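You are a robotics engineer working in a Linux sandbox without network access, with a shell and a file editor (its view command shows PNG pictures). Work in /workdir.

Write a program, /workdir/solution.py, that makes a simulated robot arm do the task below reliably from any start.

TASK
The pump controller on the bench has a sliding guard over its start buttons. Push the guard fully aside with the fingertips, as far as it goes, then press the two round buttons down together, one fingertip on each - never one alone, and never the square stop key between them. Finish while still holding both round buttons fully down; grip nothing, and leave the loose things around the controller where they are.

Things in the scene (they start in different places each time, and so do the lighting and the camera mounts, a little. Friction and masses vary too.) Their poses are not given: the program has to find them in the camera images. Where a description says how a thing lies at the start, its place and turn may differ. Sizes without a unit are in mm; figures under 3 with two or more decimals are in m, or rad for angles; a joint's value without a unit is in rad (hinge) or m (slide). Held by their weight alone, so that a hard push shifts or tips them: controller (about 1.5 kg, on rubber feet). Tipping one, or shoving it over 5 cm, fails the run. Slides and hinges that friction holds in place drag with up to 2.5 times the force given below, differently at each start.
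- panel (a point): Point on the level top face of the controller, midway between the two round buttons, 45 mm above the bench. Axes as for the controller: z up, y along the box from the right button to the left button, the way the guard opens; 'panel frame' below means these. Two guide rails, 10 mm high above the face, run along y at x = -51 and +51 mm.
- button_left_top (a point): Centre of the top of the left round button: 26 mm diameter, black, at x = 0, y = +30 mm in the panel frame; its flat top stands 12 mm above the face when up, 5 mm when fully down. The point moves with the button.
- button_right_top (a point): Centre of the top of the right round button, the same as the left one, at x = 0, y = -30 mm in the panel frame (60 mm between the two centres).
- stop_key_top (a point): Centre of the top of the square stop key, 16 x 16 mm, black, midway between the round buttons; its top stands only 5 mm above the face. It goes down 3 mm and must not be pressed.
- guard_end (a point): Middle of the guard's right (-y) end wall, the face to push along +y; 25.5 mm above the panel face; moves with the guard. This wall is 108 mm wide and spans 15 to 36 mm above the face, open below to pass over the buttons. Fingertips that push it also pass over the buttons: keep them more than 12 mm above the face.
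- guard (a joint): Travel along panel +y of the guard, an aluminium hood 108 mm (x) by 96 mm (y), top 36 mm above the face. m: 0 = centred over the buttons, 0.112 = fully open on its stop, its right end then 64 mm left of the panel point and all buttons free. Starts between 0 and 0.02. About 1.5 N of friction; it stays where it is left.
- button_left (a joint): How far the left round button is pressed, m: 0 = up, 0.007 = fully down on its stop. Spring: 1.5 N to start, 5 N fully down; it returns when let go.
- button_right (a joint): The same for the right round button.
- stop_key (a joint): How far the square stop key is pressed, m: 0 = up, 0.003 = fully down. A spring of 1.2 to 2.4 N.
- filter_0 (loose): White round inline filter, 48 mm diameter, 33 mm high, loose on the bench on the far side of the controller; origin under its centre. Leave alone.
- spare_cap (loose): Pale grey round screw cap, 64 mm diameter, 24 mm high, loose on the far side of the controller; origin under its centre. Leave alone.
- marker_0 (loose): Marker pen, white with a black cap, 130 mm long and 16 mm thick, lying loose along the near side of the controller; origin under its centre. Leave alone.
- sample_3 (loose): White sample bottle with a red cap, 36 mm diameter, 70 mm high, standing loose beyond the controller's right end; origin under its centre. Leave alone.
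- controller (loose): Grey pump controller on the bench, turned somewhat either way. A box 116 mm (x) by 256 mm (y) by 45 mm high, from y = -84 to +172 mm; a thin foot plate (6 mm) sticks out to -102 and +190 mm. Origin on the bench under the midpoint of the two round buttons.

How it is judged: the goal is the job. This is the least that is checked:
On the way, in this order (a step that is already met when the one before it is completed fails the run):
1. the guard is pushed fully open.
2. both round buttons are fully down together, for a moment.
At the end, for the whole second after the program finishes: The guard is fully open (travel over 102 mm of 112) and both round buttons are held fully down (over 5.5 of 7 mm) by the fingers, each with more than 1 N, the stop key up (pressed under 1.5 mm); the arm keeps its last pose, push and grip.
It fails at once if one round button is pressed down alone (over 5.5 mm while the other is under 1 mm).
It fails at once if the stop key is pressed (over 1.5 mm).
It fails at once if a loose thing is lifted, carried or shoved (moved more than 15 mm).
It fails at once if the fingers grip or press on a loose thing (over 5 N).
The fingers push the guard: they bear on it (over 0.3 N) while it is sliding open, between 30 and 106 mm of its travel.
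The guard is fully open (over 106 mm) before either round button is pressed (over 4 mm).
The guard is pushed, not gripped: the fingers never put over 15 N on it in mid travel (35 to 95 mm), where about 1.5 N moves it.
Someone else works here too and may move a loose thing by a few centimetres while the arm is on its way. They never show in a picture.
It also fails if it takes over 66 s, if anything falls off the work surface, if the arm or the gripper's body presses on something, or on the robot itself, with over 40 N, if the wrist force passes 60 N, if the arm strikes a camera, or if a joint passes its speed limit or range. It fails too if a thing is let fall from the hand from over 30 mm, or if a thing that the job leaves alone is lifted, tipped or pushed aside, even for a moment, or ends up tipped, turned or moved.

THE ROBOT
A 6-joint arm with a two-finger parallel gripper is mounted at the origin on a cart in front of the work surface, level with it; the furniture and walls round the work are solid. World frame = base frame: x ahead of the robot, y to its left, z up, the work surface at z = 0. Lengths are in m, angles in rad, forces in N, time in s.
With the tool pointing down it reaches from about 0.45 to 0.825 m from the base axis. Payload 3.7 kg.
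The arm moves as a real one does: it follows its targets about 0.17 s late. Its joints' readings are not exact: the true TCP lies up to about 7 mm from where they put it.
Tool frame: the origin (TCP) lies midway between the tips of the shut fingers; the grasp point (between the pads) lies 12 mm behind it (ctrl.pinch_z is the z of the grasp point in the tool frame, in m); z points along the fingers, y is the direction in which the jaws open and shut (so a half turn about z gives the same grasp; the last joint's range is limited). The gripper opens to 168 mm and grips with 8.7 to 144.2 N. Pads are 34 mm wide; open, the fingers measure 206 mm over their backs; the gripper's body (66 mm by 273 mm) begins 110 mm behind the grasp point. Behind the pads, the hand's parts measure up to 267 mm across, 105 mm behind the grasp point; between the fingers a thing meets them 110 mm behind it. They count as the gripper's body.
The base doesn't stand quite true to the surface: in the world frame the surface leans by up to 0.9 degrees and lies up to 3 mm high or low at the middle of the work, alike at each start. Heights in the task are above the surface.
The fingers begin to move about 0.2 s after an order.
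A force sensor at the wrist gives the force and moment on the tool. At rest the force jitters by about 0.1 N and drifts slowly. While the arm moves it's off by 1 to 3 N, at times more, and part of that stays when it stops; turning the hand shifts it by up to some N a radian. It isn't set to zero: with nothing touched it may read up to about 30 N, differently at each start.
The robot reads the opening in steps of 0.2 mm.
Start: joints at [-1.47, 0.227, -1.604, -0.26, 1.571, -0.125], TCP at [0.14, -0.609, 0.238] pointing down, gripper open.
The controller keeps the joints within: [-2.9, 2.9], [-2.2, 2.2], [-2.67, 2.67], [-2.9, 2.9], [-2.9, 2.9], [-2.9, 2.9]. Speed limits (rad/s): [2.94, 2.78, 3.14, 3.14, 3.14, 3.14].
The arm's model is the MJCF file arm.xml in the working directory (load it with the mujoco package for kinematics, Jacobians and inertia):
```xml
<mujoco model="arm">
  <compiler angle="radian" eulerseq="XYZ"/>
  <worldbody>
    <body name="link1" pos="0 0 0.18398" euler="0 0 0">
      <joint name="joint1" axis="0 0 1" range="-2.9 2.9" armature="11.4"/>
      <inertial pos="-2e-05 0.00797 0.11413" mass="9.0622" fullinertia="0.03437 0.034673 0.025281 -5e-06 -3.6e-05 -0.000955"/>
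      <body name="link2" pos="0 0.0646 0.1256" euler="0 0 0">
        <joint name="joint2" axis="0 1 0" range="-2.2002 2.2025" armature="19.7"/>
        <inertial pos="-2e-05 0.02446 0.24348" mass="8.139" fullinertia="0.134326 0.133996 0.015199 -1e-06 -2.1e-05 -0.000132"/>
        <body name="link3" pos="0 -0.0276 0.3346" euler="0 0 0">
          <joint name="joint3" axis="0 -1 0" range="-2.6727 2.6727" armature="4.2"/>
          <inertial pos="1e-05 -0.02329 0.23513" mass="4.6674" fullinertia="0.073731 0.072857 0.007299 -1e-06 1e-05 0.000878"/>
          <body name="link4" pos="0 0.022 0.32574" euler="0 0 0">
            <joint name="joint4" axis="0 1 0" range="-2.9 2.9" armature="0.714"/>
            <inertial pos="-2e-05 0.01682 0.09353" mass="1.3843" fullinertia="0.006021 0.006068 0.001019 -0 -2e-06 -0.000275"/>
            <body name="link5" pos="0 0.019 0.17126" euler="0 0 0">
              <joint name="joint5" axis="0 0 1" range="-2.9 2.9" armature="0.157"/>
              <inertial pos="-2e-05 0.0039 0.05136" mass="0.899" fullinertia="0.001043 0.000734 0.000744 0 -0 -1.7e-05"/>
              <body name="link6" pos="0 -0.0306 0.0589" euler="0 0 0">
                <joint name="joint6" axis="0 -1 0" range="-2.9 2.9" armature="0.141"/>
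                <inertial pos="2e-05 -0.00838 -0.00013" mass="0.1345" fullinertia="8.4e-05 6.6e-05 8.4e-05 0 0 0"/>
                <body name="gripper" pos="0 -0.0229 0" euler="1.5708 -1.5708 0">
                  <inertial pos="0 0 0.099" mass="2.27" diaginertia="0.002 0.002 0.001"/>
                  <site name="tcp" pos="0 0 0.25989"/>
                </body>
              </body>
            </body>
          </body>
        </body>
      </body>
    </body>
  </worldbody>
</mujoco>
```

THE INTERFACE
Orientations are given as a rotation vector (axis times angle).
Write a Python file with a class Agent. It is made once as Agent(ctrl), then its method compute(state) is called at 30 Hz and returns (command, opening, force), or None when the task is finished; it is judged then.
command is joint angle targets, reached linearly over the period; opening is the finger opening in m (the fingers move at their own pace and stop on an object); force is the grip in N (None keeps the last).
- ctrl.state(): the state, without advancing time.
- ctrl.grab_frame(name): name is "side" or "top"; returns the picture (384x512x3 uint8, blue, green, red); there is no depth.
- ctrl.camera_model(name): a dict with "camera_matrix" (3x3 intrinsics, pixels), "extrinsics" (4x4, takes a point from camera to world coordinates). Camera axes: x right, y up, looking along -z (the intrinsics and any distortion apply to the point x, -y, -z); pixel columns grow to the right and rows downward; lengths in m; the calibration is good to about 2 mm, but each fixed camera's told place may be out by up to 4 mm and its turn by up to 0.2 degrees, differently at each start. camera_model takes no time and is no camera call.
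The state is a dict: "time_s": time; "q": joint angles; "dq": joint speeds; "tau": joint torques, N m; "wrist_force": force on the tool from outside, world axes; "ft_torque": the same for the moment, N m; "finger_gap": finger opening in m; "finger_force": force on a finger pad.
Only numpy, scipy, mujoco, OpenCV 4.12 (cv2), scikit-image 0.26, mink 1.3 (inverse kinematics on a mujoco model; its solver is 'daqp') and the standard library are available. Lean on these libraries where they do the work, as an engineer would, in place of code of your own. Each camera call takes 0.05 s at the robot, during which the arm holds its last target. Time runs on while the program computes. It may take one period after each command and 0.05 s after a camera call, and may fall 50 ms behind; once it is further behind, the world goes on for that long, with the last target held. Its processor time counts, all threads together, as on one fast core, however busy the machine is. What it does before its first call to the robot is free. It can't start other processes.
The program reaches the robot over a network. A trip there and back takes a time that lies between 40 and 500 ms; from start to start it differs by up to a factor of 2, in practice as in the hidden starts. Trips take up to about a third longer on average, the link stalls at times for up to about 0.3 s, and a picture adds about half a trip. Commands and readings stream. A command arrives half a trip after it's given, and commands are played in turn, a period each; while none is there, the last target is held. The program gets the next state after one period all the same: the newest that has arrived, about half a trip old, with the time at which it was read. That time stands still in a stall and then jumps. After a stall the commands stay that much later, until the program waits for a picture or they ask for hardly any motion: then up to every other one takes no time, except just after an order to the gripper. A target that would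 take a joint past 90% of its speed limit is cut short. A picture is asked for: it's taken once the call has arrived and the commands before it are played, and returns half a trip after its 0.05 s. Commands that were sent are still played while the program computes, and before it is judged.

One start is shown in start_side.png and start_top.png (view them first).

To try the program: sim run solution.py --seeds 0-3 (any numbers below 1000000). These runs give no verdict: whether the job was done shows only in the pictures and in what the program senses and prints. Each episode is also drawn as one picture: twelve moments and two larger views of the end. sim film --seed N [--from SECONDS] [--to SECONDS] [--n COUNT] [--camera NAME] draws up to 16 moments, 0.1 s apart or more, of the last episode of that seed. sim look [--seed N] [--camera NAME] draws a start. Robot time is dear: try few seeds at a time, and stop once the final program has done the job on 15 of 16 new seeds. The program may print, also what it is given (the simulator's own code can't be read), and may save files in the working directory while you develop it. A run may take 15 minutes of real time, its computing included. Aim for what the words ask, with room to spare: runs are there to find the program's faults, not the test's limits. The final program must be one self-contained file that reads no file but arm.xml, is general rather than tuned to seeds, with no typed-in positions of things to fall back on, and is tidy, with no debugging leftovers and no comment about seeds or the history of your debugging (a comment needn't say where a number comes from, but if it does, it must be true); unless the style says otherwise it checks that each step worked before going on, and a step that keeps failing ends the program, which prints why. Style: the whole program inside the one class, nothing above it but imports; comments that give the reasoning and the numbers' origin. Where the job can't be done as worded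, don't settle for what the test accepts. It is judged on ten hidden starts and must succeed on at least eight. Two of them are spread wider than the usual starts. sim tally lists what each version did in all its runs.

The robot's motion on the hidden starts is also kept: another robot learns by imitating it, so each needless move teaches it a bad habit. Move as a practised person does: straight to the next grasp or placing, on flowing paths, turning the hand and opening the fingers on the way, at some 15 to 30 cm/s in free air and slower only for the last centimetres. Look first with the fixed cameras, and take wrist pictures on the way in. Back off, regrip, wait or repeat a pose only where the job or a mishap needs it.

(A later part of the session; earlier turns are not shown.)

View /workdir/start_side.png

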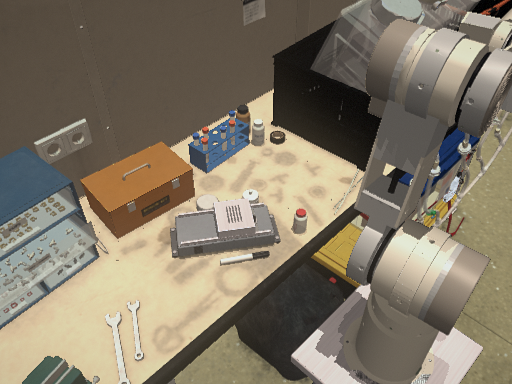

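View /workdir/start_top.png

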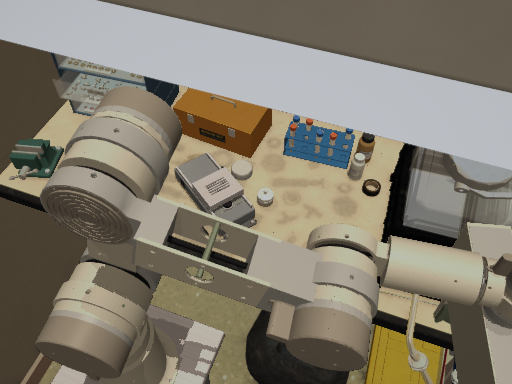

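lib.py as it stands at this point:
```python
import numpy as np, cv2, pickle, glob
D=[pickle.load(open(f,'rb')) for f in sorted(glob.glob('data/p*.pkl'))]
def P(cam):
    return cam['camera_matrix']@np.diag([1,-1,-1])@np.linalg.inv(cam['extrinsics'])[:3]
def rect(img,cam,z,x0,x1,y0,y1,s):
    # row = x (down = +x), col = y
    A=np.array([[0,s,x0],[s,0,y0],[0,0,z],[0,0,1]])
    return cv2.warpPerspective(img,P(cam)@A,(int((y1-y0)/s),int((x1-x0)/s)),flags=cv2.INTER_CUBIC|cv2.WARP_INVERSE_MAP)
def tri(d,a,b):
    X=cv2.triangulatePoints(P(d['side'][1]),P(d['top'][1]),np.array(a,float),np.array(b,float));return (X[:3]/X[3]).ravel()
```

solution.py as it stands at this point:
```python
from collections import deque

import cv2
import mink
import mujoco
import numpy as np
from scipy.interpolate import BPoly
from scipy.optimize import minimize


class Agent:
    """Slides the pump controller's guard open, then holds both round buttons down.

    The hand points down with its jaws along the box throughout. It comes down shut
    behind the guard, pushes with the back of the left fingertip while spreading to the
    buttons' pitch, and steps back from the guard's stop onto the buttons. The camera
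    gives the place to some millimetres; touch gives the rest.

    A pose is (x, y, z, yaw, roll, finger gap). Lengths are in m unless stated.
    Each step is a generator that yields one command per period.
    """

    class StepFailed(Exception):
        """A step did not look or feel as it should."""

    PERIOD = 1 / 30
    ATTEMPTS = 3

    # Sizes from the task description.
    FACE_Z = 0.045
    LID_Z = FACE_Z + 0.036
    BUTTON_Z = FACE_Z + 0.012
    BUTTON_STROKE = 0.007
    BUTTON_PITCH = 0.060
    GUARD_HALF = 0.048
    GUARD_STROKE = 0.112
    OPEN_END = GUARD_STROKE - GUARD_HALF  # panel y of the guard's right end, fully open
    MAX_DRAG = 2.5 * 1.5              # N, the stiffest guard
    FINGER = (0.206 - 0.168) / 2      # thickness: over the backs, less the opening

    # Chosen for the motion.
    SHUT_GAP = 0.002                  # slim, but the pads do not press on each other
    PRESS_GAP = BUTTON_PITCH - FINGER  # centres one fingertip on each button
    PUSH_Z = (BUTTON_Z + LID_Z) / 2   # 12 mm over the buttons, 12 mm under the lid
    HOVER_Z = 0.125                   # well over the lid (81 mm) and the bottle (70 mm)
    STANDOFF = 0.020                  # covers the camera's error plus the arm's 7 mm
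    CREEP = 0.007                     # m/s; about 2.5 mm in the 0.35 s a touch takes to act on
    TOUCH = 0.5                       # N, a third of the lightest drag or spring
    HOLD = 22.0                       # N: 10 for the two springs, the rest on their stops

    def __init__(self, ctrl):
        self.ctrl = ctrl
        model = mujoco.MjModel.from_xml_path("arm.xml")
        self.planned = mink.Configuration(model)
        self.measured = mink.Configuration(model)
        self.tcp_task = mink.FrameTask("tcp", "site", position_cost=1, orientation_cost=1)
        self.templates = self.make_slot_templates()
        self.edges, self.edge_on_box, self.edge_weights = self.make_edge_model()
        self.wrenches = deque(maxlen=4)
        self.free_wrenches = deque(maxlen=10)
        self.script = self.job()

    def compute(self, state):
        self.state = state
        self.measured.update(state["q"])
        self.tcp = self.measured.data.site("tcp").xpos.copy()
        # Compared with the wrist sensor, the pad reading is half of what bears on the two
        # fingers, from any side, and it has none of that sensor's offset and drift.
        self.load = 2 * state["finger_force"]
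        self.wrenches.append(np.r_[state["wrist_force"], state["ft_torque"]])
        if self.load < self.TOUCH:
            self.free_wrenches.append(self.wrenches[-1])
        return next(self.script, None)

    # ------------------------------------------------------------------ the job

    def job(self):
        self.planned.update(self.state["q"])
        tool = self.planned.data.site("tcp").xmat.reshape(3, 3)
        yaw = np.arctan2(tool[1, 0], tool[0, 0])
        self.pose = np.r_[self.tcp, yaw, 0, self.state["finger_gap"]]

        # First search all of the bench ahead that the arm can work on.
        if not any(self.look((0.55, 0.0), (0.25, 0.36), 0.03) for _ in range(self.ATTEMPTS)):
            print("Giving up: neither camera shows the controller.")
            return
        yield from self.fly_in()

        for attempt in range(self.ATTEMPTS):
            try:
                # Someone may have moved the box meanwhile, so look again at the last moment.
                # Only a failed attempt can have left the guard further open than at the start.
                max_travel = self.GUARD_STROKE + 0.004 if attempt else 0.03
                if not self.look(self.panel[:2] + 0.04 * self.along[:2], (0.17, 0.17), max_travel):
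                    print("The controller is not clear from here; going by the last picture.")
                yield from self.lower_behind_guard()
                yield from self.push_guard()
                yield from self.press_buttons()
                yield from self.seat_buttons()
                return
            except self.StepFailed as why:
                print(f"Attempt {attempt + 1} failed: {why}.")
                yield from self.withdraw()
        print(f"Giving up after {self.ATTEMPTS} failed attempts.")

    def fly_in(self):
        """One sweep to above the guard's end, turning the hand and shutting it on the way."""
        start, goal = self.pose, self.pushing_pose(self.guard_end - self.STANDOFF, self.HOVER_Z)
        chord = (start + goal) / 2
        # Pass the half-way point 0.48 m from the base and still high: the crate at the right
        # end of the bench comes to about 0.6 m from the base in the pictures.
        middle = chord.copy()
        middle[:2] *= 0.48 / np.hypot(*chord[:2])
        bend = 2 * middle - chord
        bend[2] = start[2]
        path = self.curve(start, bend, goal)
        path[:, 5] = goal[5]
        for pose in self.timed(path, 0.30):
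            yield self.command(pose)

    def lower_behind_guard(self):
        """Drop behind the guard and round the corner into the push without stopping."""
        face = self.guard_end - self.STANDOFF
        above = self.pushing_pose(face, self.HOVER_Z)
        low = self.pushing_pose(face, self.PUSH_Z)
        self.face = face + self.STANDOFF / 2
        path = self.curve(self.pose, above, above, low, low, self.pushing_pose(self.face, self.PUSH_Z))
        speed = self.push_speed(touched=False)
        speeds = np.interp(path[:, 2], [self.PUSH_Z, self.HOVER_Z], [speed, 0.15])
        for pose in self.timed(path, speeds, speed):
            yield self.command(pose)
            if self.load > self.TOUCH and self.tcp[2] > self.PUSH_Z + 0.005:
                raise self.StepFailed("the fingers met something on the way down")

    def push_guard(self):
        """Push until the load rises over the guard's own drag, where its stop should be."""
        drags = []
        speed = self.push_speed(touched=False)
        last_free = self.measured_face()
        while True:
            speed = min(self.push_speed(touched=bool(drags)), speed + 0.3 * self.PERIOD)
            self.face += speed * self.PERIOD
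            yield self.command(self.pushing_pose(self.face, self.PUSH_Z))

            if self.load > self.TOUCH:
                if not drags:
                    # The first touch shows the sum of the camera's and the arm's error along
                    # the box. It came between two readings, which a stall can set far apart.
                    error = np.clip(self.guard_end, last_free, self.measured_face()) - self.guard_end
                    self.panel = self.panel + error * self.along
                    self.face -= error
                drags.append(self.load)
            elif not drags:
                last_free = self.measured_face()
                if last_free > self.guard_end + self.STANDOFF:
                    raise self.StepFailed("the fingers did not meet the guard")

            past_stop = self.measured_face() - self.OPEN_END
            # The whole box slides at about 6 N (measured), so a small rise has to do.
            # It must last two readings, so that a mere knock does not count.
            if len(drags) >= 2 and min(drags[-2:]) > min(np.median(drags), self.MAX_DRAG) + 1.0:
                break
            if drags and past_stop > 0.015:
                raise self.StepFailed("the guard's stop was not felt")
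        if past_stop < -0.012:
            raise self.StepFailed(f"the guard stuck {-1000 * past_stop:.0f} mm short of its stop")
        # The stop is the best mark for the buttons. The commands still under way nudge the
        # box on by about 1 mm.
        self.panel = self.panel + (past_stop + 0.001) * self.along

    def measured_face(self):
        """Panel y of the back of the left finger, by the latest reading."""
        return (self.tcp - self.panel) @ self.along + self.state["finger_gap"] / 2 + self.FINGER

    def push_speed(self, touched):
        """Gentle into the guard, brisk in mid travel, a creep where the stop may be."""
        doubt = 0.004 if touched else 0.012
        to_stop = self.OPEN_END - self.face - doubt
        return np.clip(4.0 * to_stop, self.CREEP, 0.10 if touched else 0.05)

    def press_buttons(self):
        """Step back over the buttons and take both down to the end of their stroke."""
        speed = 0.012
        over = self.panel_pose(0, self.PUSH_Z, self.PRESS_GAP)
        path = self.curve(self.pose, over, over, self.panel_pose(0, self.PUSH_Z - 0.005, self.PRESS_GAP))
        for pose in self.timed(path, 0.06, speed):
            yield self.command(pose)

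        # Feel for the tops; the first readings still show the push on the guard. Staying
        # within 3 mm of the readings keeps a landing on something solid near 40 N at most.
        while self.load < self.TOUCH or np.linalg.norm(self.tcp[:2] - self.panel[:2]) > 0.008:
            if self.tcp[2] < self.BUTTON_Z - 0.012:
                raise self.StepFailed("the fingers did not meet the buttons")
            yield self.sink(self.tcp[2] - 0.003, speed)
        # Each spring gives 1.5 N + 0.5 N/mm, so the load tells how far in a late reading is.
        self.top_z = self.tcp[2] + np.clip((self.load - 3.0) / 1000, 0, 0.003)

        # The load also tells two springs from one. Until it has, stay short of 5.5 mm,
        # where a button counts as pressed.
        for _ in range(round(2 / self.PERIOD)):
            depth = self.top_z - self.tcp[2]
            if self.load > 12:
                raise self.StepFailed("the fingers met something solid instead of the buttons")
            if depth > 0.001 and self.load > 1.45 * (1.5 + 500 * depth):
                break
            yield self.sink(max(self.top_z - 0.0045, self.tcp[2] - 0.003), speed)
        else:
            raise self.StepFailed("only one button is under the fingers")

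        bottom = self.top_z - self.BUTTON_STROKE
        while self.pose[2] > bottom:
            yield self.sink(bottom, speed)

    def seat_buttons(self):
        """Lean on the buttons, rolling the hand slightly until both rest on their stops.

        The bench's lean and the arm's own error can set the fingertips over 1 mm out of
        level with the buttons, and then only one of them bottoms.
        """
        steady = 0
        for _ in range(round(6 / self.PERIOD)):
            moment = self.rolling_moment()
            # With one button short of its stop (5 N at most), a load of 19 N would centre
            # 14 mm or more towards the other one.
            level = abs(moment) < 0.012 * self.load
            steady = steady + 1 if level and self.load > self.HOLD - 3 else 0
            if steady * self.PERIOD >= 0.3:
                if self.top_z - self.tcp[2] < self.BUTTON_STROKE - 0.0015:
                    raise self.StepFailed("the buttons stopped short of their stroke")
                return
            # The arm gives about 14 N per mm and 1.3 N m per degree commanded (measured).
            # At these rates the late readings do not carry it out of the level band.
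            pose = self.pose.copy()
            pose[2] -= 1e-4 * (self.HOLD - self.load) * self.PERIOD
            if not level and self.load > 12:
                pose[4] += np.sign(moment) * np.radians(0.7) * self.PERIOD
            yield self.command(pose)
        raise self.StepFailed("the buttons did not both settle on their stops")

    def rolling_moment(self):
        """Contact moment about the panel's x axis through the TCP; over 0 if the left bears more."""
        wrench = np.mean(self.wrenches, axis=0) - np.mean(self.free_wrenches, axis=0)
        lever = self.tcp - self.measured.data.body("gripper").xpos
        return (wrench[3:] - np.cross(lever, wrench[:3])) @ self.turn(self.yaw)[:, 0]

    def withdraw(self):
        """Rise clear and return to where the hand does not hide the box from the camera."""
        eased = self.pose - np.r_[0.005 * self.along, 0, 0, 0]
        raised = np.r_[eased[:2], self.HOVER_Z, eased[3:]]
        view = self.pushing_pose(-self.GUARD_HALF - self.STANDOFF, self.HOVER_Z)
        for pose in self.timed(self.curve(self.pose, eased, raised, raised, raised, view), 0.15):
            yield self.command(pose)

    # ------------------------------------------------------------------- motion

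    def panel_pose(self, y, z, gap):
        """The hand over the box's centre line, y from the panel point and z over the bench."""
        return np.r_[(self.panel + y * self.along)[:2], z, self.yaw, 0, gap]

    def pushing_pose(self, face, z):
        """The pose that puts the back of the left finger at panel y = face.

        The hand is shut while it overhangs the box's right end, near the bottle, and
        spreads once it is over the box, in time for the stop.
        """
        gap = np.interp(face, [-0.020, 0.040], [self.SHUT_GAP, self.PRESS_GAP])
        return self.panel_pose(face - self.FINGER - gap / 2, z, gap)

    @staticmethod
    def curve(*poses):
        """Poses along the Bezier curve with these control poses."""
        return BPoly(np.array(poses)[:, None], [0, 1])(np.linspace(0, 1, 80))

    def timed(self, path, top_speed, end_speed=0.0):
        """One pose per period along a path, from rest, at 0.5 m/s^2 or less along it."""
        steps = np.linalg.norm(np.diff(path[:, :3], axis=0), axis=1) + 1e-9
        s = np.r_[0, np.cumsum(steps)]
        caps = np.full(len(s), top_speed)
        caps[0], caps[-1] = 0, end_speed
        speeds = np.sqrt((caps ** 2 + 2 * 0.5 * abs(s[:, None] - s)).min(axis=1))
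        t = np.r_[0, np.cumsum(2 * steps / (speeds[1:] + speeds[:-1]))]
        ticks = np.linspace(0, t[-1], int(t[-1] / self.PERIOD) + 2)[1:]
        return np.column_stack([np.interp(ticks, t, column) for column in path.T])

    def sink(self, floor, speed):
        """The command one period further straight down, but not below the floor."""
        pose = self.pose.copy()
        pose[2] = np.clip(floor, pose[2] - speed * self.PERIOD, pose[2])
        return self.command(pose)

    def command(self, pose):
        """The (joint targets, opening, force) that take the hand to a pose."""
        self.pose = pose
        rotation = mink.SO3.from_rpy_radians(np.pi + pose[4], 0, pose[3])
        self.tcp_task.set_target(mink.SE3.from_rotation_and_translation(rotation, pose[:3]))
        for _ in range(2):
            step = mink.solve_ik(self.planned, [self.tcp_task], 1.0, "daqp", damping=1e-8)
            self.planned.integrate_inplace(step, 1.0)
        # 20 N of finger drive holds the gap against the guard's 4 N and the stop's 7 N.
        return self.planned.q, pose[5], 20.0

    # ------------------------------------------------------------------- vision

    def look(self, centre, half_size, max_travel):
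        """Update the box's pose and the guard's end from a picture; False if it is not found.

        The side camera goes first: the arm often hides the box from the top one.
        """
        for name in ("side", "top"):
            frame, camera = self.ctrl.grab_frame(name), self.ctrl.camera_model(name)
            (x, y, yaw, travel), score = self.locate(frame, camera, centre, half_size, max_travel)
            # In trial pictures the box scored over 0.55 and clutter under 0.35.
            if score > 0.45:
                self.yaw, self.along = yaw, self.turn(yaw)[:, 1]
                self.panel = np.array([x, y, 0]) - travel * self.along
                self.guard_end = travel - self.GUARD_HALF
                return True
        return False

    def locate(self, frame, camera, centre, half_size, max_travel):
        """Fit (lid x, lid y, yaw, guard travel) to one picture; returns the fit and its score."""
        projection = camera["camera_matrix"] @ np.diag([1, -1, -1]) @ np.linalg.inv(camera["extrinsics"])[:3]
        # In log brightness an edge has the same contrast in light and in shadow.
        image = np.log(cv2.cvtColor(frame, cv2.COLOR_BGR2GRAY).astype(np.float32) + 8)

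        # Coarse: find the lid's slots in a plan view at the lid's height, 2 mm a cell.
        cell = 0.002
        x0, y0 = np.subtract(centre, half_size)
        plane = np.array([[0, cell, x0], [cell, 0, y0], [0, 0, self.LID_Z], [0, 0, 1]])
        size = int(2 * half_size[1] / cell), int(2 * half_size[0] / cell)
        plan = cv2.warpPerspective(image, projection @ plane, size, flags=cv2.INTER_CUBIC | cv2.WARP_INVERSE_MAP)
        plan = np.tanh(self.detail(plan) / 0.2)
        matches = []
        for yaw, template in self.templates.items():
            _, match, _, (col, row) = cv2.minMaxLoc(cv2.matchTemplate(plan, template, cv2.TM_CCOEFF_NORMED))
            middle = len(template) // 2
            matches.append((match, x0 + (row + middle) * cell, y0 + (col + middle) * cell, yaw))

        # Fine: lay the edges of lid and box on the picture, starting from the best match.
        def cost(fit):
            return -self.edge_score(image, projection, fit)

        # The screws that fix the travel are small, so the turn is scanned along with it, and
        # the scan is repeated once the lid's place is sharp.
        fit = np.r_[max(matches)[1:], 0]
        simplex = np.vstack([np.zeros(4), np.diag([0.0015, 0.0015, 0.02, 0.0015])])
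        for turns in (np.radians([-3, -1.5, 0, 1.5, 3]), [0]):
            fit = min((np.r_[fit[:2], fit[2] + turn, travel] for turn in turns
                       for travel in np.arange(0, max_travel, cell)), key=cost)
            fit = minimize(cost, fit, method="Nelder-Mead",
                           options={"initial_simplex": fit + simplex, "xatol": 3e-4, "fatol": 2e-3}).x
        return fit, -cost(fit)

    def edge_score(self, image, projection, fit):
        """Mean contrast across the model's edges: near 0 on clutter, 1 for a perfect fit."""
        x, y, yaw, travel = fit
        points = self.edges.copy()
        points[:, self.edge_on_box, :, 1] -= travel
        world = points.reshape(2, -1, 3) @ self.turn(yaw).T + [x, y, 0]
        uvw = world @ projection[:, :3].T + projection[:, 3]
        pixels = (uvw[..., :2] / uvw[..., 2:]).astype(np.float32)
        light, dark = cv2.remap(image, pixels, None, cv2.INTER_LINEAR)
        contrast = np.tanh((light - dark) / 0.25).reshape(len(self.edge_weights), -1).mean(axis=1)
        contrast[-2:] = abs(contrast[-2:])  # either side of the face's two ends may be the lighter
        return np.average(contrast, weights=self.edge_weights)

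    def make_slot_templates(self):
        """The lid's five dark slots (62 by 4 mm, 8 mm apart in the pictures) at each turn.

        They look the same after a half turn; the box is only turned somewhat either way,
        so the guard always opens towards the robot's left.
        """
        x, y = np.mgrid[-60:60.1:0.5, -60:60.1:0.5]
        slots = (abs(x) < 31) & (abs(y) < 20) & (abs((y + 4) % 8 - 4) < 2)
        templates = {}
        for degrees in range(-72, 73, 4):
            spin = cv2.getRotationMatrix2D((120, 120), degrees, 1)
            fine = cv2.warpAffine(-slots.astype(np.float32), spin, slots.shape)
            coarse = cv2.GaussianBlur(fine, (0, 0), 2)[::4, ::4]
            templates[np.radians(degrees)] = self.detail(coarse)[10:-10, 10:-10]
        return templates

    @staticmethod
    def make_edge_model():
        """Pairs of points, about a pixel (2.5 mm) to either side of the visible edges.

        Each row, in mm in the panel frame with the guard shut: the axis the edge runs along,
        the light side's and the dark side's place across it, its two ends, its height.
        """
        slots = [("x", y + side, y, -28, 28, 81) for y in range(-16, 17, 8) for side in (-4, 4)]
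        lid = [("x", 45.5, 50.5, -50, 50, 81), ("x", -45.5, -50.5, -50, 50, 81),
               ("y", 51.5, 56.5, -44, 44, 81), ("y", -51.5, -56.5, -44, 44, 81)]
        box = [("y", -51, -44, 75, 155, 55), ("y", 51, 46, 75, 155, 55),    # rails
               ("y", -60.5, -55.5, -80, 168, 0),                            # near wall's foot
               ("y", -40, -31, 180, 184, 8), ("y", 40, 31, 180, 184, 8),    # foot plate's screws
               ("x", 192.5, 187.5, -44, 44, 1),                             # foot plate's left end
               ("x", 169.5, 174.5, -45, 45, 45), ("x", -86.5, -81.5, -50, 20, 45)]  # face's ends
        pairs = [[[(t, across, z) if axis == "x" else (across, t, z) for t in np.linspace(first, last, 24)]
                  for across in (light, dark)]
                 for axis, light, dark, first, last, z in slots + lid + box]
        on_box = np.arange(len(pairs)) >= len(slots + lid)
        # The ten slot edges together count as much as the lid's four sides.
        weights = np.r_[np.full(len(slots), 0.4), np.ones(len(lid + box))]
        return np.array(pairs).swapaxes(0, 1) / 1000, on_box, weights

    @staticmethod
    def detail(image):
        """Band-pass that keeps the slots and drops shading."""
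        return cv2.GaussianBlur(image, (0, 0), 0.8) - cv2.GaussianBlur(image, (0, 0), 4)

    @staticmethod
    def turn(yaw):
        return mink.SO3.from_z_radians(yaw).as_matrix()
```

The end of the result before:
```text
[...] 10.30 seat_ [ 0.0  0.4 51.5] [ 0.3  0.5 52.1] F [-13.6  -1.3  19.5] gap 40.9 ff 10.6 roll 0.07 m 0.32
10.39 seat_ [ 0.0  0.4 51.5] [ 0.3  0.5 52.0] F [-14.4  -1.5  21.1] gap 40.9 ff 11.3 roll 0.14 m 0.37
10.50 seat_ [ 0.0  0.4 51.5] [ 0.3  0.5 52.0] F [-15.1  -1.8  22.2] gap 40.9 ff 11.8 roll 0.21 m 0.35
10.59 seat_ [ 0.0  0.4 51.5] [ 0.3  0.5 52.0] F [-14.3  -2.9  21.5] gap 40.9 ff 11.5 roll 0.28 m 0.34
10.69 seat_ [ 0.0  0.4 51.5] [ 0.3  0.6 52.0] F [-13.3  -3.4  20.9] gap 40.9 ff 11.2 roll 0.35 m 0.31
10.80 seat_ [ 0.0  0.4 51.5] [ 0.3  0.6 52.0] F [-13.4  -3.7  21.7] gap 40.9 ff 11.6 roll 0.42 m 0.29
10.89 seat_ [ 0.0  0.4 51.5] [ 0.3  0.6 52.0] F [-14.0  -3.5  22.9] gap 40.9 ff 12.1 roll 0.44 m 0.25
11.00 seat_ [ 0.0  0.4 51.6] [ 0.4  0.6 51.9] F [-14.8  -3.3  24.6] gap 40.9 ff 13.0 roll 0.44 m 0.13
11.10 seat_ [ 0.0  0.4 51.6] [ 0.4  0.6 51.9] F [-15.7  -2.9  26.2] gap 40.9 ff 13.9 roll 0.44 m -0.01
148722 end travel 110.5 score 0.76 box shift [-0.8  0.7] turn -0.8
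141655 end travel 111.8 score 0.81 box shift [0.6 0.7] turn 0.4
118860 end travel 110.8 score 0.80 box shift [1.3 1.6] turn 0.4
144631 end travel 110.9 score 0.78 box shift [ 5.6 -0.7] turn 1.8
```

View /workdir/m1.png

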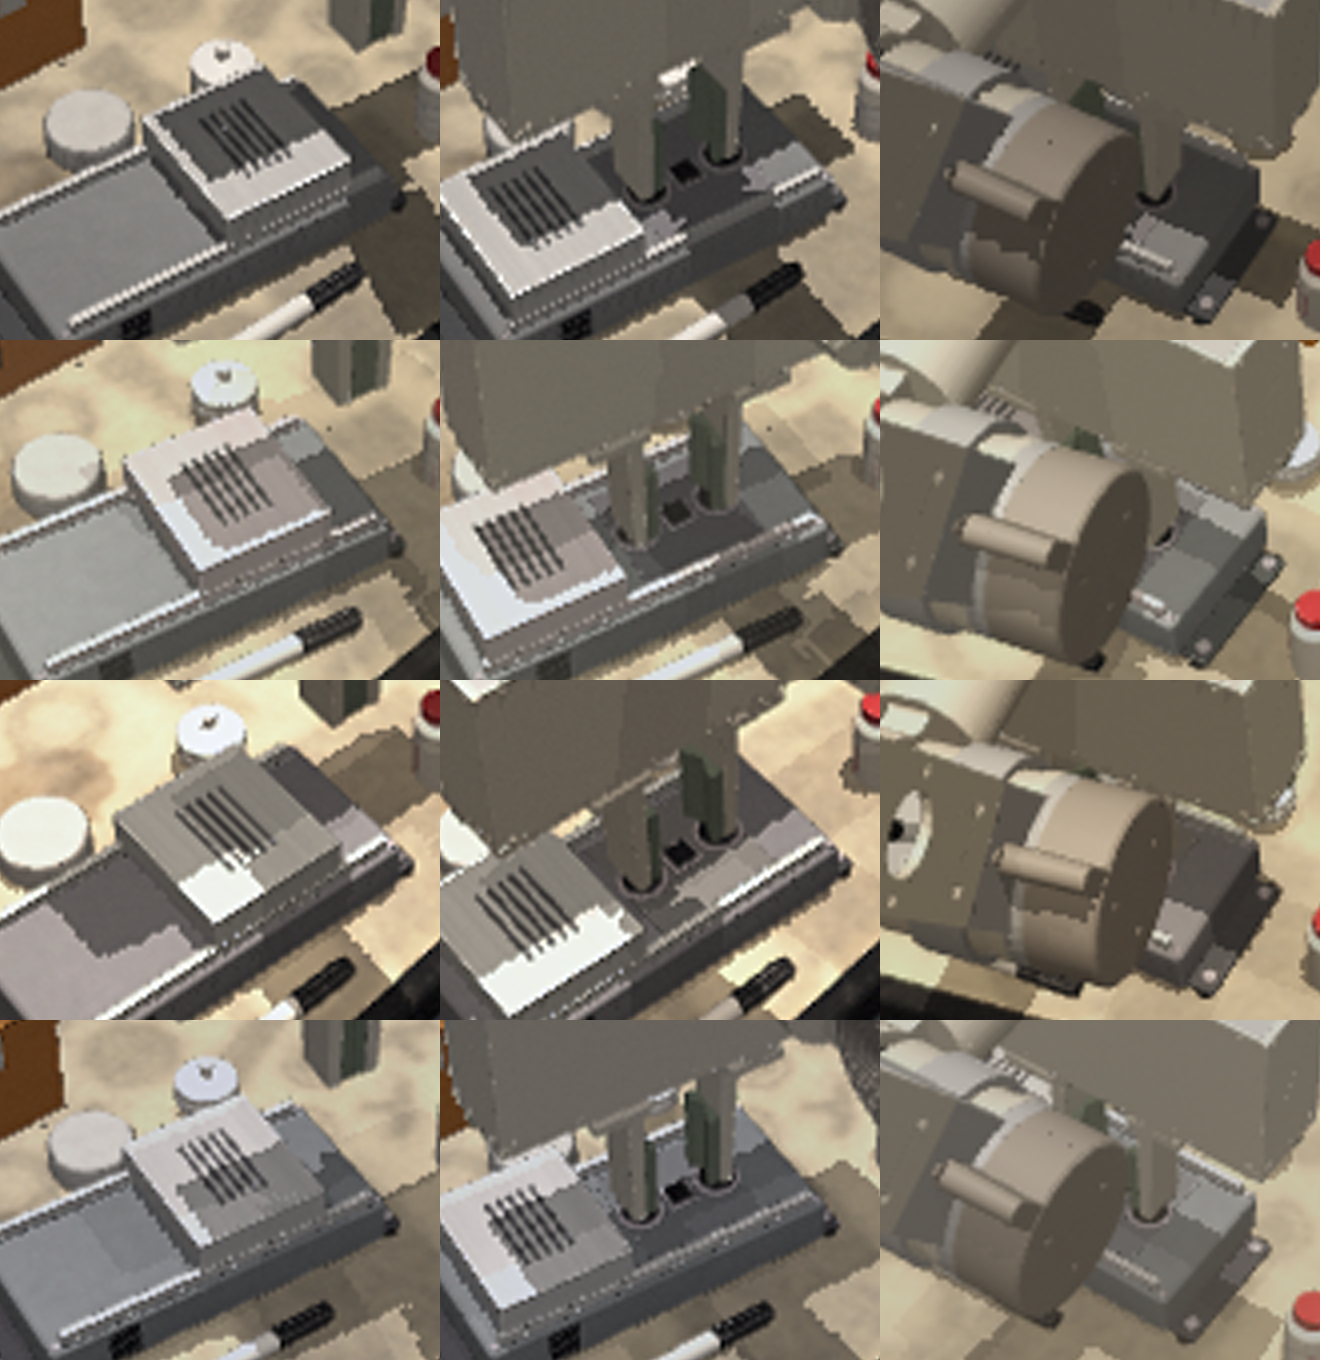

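```bash
cd /workdir; cat > t4.py <<'E'
from lib import *
from solution import Agent
np.set_printoptions(precision=3,suppress=True,linewidth=200)
A=Agent(None);L=pickle.load(open('data/looks.pkl','rb'));R=[]
for i,(fr,cam) in enumerate(L):
    p,s=A.locate(fr,cam,(.55,0),(.25,.36),.03);a=A.turn(p[2])[:2,1];x=A.turn(p[2])[:2,0]
    tcp=p[:2]-.088*a;c=min((tcp-.1365*a+k*.033*x for k in(-1,1)),key=lambda v:v[1])
    R.append(np.r_[100+i,p[:2],np.degrees(p[2]),c,np.hypot(*tcp)])
R=np.array(R);print(R[np.argsort(R[:,5])[:8]]);print(R[np.argsort(R[:,6])[:4]]);print(R[np.argsort(-abs(R[:,3]))[:6]])
i=int(R[np.argmin(R[:,5]),0])-100
log,pics=pickle.load(open('data/hand.pkl','rb'));d=pics[1][0];d=D[1]
row=[cv2.resize(L[i][0],None,fx=1.3,fy=1.3)]
for n in('side','top'):
    f,cam=d[n];f=(255*(f/255.)**.4).astype('u1');f=cv2.resize(f,None,fx=1.3,fy=1.3)
    for q in [(x,-.45,z) for x in np.arange(.4,.78,.04) for z in(0,.2,.25)]:
        u=P(cam)@np.r_[q,1];cv2.circle(f,tuple((u[:2]/u[2]*1.3).astype(int).tolist()),1,(0,0,255) if q[2]<.22 else (0,255,0),-1)
    row.append(f)
cv2.imwrite('m1.png',np.hstack(row))
for f in glob.glob('data/r*.pkl'):
    l=np.array([2*l['st']['finger_force'] for l in pickle.load(open(f,'rb'))[0] if l['ph']=='push_guard']);l=l[l>.5];print(np.median(l).round(2),l[:-4].max().round(2),l[:3],l[-5:])
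E
python t4.py
```

View /workdir/m1.png

```text
[[156.      0.527  -0.215 -39.592   0.409  -0.409   0.549]
 [130.      0.463  -0.176   5.5     0.452  -0.403   0.541]
 [106.      0.44   -0.183 -38.414   0.326  -0.38    0.46 ]
 [178.      0.517  -0.153 -12.702   0.499  -0.38    0.552]
 [129.      0.435  -0.153   6.699   0.429  -0.379   0.506]
 [152.      0.463  -0.144  -7.889   0.464  -0.37    0.506]
 [176.      0.461  -0.149  22.492   0.516  -0.369   0.545]
 [177.      0.533  -0.129   5.107   0.52   -0.355   0.583]]
[[171.      0.431  -0.058 -32.152   0.34   -0.266   0.407]
 [154.      0.427   0.092 -12.761   0.41   -0.134   0.408]
 [141.      0.437   0.001 -22.732   0.381  -0.219   0.411]
 [140.      0.439   0.088 -15.9     0.409  -0.137   0.415]]
[[135.      0.49    0.027  41.18    0.613  -0.163   0.55 ]
 [156.      0.527  -0.215 -39.592   0.409  -0.409   0.549]
 [111.      0.472   0.027  39.413   0.589  -0.167   0.529]
 [106.      0.44   -0.183 -38.414   0.326  -0.38    0.46 ]
 [165.      0.469   0.094  37.104   0.578  -0.105   0.522]
 [157.      0.467  -0.047 -36.312   0.361  -0.247   0.431]]
2.96 3.17 [2.915 3.    3.001] [2.723 2.723 2.723 3.126 5.615]
3.19 3.43 [3.156 3.145 3.175] [3.095 3.096 3.099 3.1   5.168]
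2.96 3.2 [2.922 2.909 2.923] [2.833 2.833 2.833 2.833 6.413]
2.16 2.36 [2.078 2.069 2.075] [1.949 1.947 1.947 1.946 3.926]
3.08 3.28 [2.909 3.071 3.077] [2.907 2.905 2.906 2.905 4.506]
1.97 2.22 [2.223 1.852 1.957] [1.803 1.802 1.803 1.803 5.139]
2.39 2.7 [0.868 2.394 2.402] [2.221 2.221 2.221 2.846 4.439]
```

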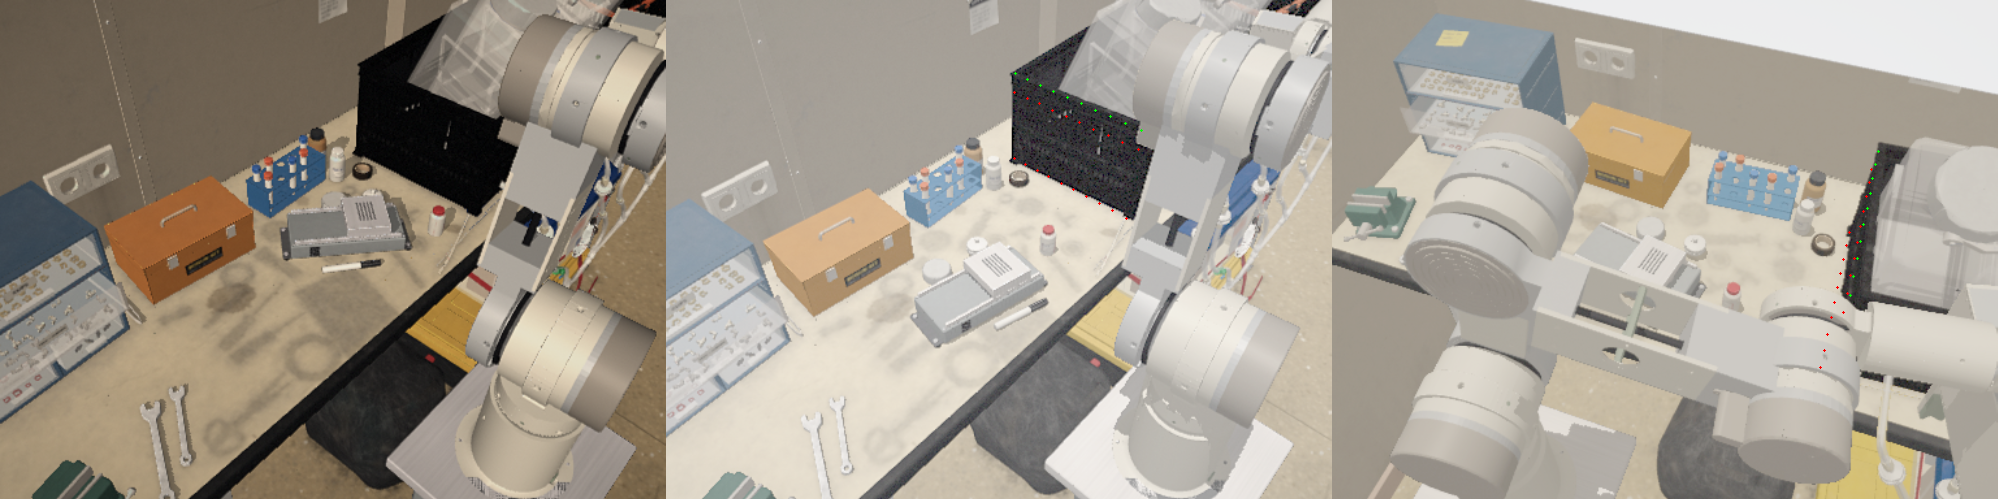

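```bash
cd /workdir; python - <<'E'
s=open('solution.py').read()
s=s.replace("doubt = 0.004 if touched else 0.012","doubt = 0.002 if touched else 0.012")
s=s.replace("self.MAX_DRAG) + 1.0:","self.MAX_DRAG) + 0.8:")
s=s.replace('''            # The whole box slides at about 6 N (measured), so a small rise has to do.
''','''            # The whole box slides at 6 to 9 N, while the drag wavers by 0.3 N (both measured).
''').replace("# It must last two readings, so that a mere knock does not count.","# The rise must last two readings, so that a mere knock does not count.")
i=s.index("        speed = 0.012\n        over");j=s.index("        # Each spring gives")
s=s[:i]+'''        speed = 0.010
        over = self.panel_pose(0, self.PUSH_Z, self.PRESS_GAP)
        path = self.curve(self.pose, over, over, self.panel_pose(0, self.PUSH_Z - 0.004, self.PRESS_GAP))
        speeds = np.interp(self.PUSH_Z - path[:, 2], [0, 0.002], [0.07, speed])
        for pose in self.timed(path, speeds, speed):
            yield self.command(pose)

        # Feel for the tops; the first readings still show the push on the guard. Staying
        # within 4 mm of the readings keeps a stall from driving the fingers on blind.
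        while self.load < self.TOUCH or np.linalg.norm(self.tcp[:2] - self.panel[:2]) > 0.008:
            if self.tcp[2] < self.BUTTON_Z - 0.012:
                raise self.StepFailed("the fingers did not meet the buttons")
            yield self.sink(self.tcp[2] - 0.004, speed)
'''+s[j:]
s=s.replace("np.clip((self.load - 3.0) / 1000, 0, 0.003)","np.clip((self.load - 3.0) / 1000, 0, 0.004)")
s=s.replace("yield self.sink(max(self.top_z - 0.0045, self.tcp[2] - 0.003), speed)","yield self.sink(self.top_z - 0.0045, speed)")
open('solution.py','w').write(s)
E
cat > t5.py <<'E'
import numpy as np
from solution import Agent
A=Agent(None);q0=np.array([-1.47,0.227,-1.604,-0.26,1.571,-0.125])
body=np.array([(x,y,z) for x in(-.033,.033) for y in np.linspace(-.1365,.1365,15) for z in(.12,.2)]+[(x,y,0) for x in(-.017,.017) for y in(-.05,0,.05)])
def dist(P,lo,hi): return np.linalg.norm(np.maximum(0,np.maximum(lo-P,P-hi)),axis=1).min()
for x in(.42,.48,.55):
  for y in(-.215,-.17,.13):
    r=[]
    for yaw in(-42,-20,0,20,42):
        A.planned.update(q0);A.pose=np.array([.14,-.609,.238,-1.345,0,.168]);A.yaw=np.radians(yaw);A.along=A.turn(A.yaw)[:,1];A.panel=np.array([x,y,0]);A.guard_end=-.048;A.load=0
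        d=9;Q=[q0]
        for g in(A.fly_in,A.lower_behind_guard):
            for q,_,_ in g():
                Q.append(q);P=body@A.turn(A.pose[3]).T+A.pose[:3]
                d=min(d,dist(P,[.39,-1,0],[.8,-.447,.265]),dist(P,[.42,-1,0],[.8,-.5,.5]))
        Q=np.array(Q);r.append('%4.0f/%.1f/%.2f'%(d*1e3,abs(np.diff(Q,axis=0)).max()*30,abs(Q[:,2]).max()))
    print(x,y,*r)
E
python t5.py
cat > tail2.py <<'E'

_B2 = Agent
class Agent(_B2):
    n=0; k=0
    def look(s,*a):
        r=super().look(*a); s.n+=1
        if s.n==1: s.panel=s.panel+[.025,.03,0]; s.yaw+=.15; s.along=s.turn(s.yaw)[:,1]
        return r
    def seat_buttons(s):
        s.k+=1
        yield from super().seat_buttons()
        if s.k==1: raise s.StepFailed('injected')
E
cat solution.py tail.py tail2.py > inj.py; sim run inj.py --seeds 7; cat solution.py tail.py > dev.py; sim run dev.py --seeds 156,130,135,154 | tee out.txt
```

```text
0.42 -0.215   89/0.7/2.42   19/0.7/2.33    0/0.7/2.25    0/0.7/2.18   12/0.8/2.17
0.42 -0.17   86/0.7/2.50   55/0.7/2.41   20/0.7/2.33   23/0.7/2.26   28/0.8/2.21
0.42 0.13   35/0.8/2.67   47/0.7/2.61   55/0.7/2.53   62/0.7/2.45   64/0.6/2.36
0.48 -0.215   56/0.7/2.27    2/0.7/2.18    0/0.7/2.16    2/0.7/2.14   16/0.7/2.13
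0.48 -0.17   83/0.7/2.34   35/0.7/2.24   20/0.7/2.18   27/0.7/2.15   32/0.7/2.14
0.48 0.13   37/0.7/2.51   48/0.7/2.43   57/0.6/2.34   64/0.6/2.26   67/0.6/2.19
0.55 -0.215   37/0.7/2.16    5/0.7/2.14    1/0.7/2.13    6/0.7/2.12   22/0.7/2.12
0.55 -0.17   71/0.6/2.18   31/0.6/2.15   26/0.7/2.13   32/0.7/2.13   39/0.7/2.12
0.55 0.13   41/0.6/2.29   52/0.6/2.22   61/0.6/2.18   68/0.6/2.15   70/0.6/2.13
seed 7: ran (21.4 s, 0.17 s of it while the program computed)
  peaks (forces smoothed over 0.04 s; joint_speed as a share of its limit): {'wrist_N': 29.23, 'joint_speed': 0.22}
  printed:
    fit [491.3, 88.2, -33.4, 3.3] 0.86
    fit [492.2, 87.5, -33.1, 3.2] 0.76
    Attempt 1 failed: injected.
    fit [551.3, 180.8, -34.2, 113.3] 0.73
    shifts [-2.9, -1.3, -5.6, 2.4] drag 3.0 top 58.7 depth 7.2 load 21.9 cop -1.9 roll -0.47 {'fly_': 0.0, 'lowe': 3.4, 'push': 4.9, 'pres': 7.2, 'seat': 9.3, 'with': 10.6, '': 19.6}
    log 146292
seed 7 drawn, picture: /workdir/pics/film_18_7.png
1 run
seed 156: ran (11.84 s, 0.07 s of it while the program computed)
  peaks (forces smoothed over 0.04 s; joint_speed as a share of its limit): {'wrist_N': 30.45, 'joint_speed': 0.21}
  printed:
    fit [526.9, -218.8, -39.1, 2.3] 0.66
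    fit [526.9, -218.8, -39.1, 2.3] 0.66
    shifts [2.8, 3.0] drag 3.0 top 54.6 depth 7.2 load 24.0 cop -6.6 roll 0.00 {'fly_': 0.0, 'lowe': 2.5, 'push': 3.5, 'pres': 6.5, 'seat': 9.0, '': 10.1}
    log 113265
seed 130: ran (13.71 s, 0.17 s of it while the program computed)
  peaks (forces smoothed over 0.04 s; joint_speed as a share of its limit): {'wrist_N': 27.6, 'joint_speed': 0.21}
  printed:
    fit [474.5, -178.9, 5.6, -0.1] 0.8
    fit [475.9, -179.2, 6.1, 1.5] 0.75
    shifts [1.7, 3.0] drag 2.4 top 56.5 depth 7.8 load 20.8 cop -3.8 roll 1.00 {'fly_': 0.0, 'lowe': 2.6, 'push': 3.7, 'pres': 6.9, 'seat': 9.7, '': 12.0}
    log 116601
seed 135: ran (13.52 s, 0.17 s of it while the program computed)
  peaks (forces smoothed over 0.04 s; joint_speed as a share of its limit): {'wrist_N': 28.44, 'joint_speed': 0.21}
  printed:
    fit [499.5, 25.9, 41.3, 7.4] 0.84
    fit [499.5, 25.9, 41.2, 7.5] 0.84
    shifts [1.2, -0.5] drag 2.0 top 58.4 depth 7.9 load 24.4 cop -2.5 roll 1.38 {'fly_': 0.0, 'lowe': 3.3, 'push': 4.4, 'pres': 6.9, 'seat': 9.1, '': 11.8}
    log 137445
seed 154: ran (12.28 s, 0.06 s of it while the program computed)
  peaks (forces smoothed over 0.04 s; joint_speed as a share of its limit): {'wrist_N': 33.11, 'joint_speed': 0.23}
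  printed:
    fit [433.6, 80.0, -13.0, 11.6] 0.81
    fit [434.1, 79.8, -13.4, 12.0] 0.82
    shifts [6.9, 1.0] drag 2.1 top 59.5 depth 7.4 load 26.5 cop 10.3 roll 0.00 {'fly_': 0.0, 'lowe': 3.1, 'push': 4.4, 'pres': 7.1, 'seat': 9.2, '': 10.4}
    log 143867
seed 130 drawn, picture: /workdir/pics/film_22_130.png
seed 135 drawn, picture: /workdir/pics/film_22_135.png
seed 154 drawn, picture: /workdir/pics/film_22_154.png
seed 156 drawn, picture: /workdir/pics/film_22_156.png
4 run
```

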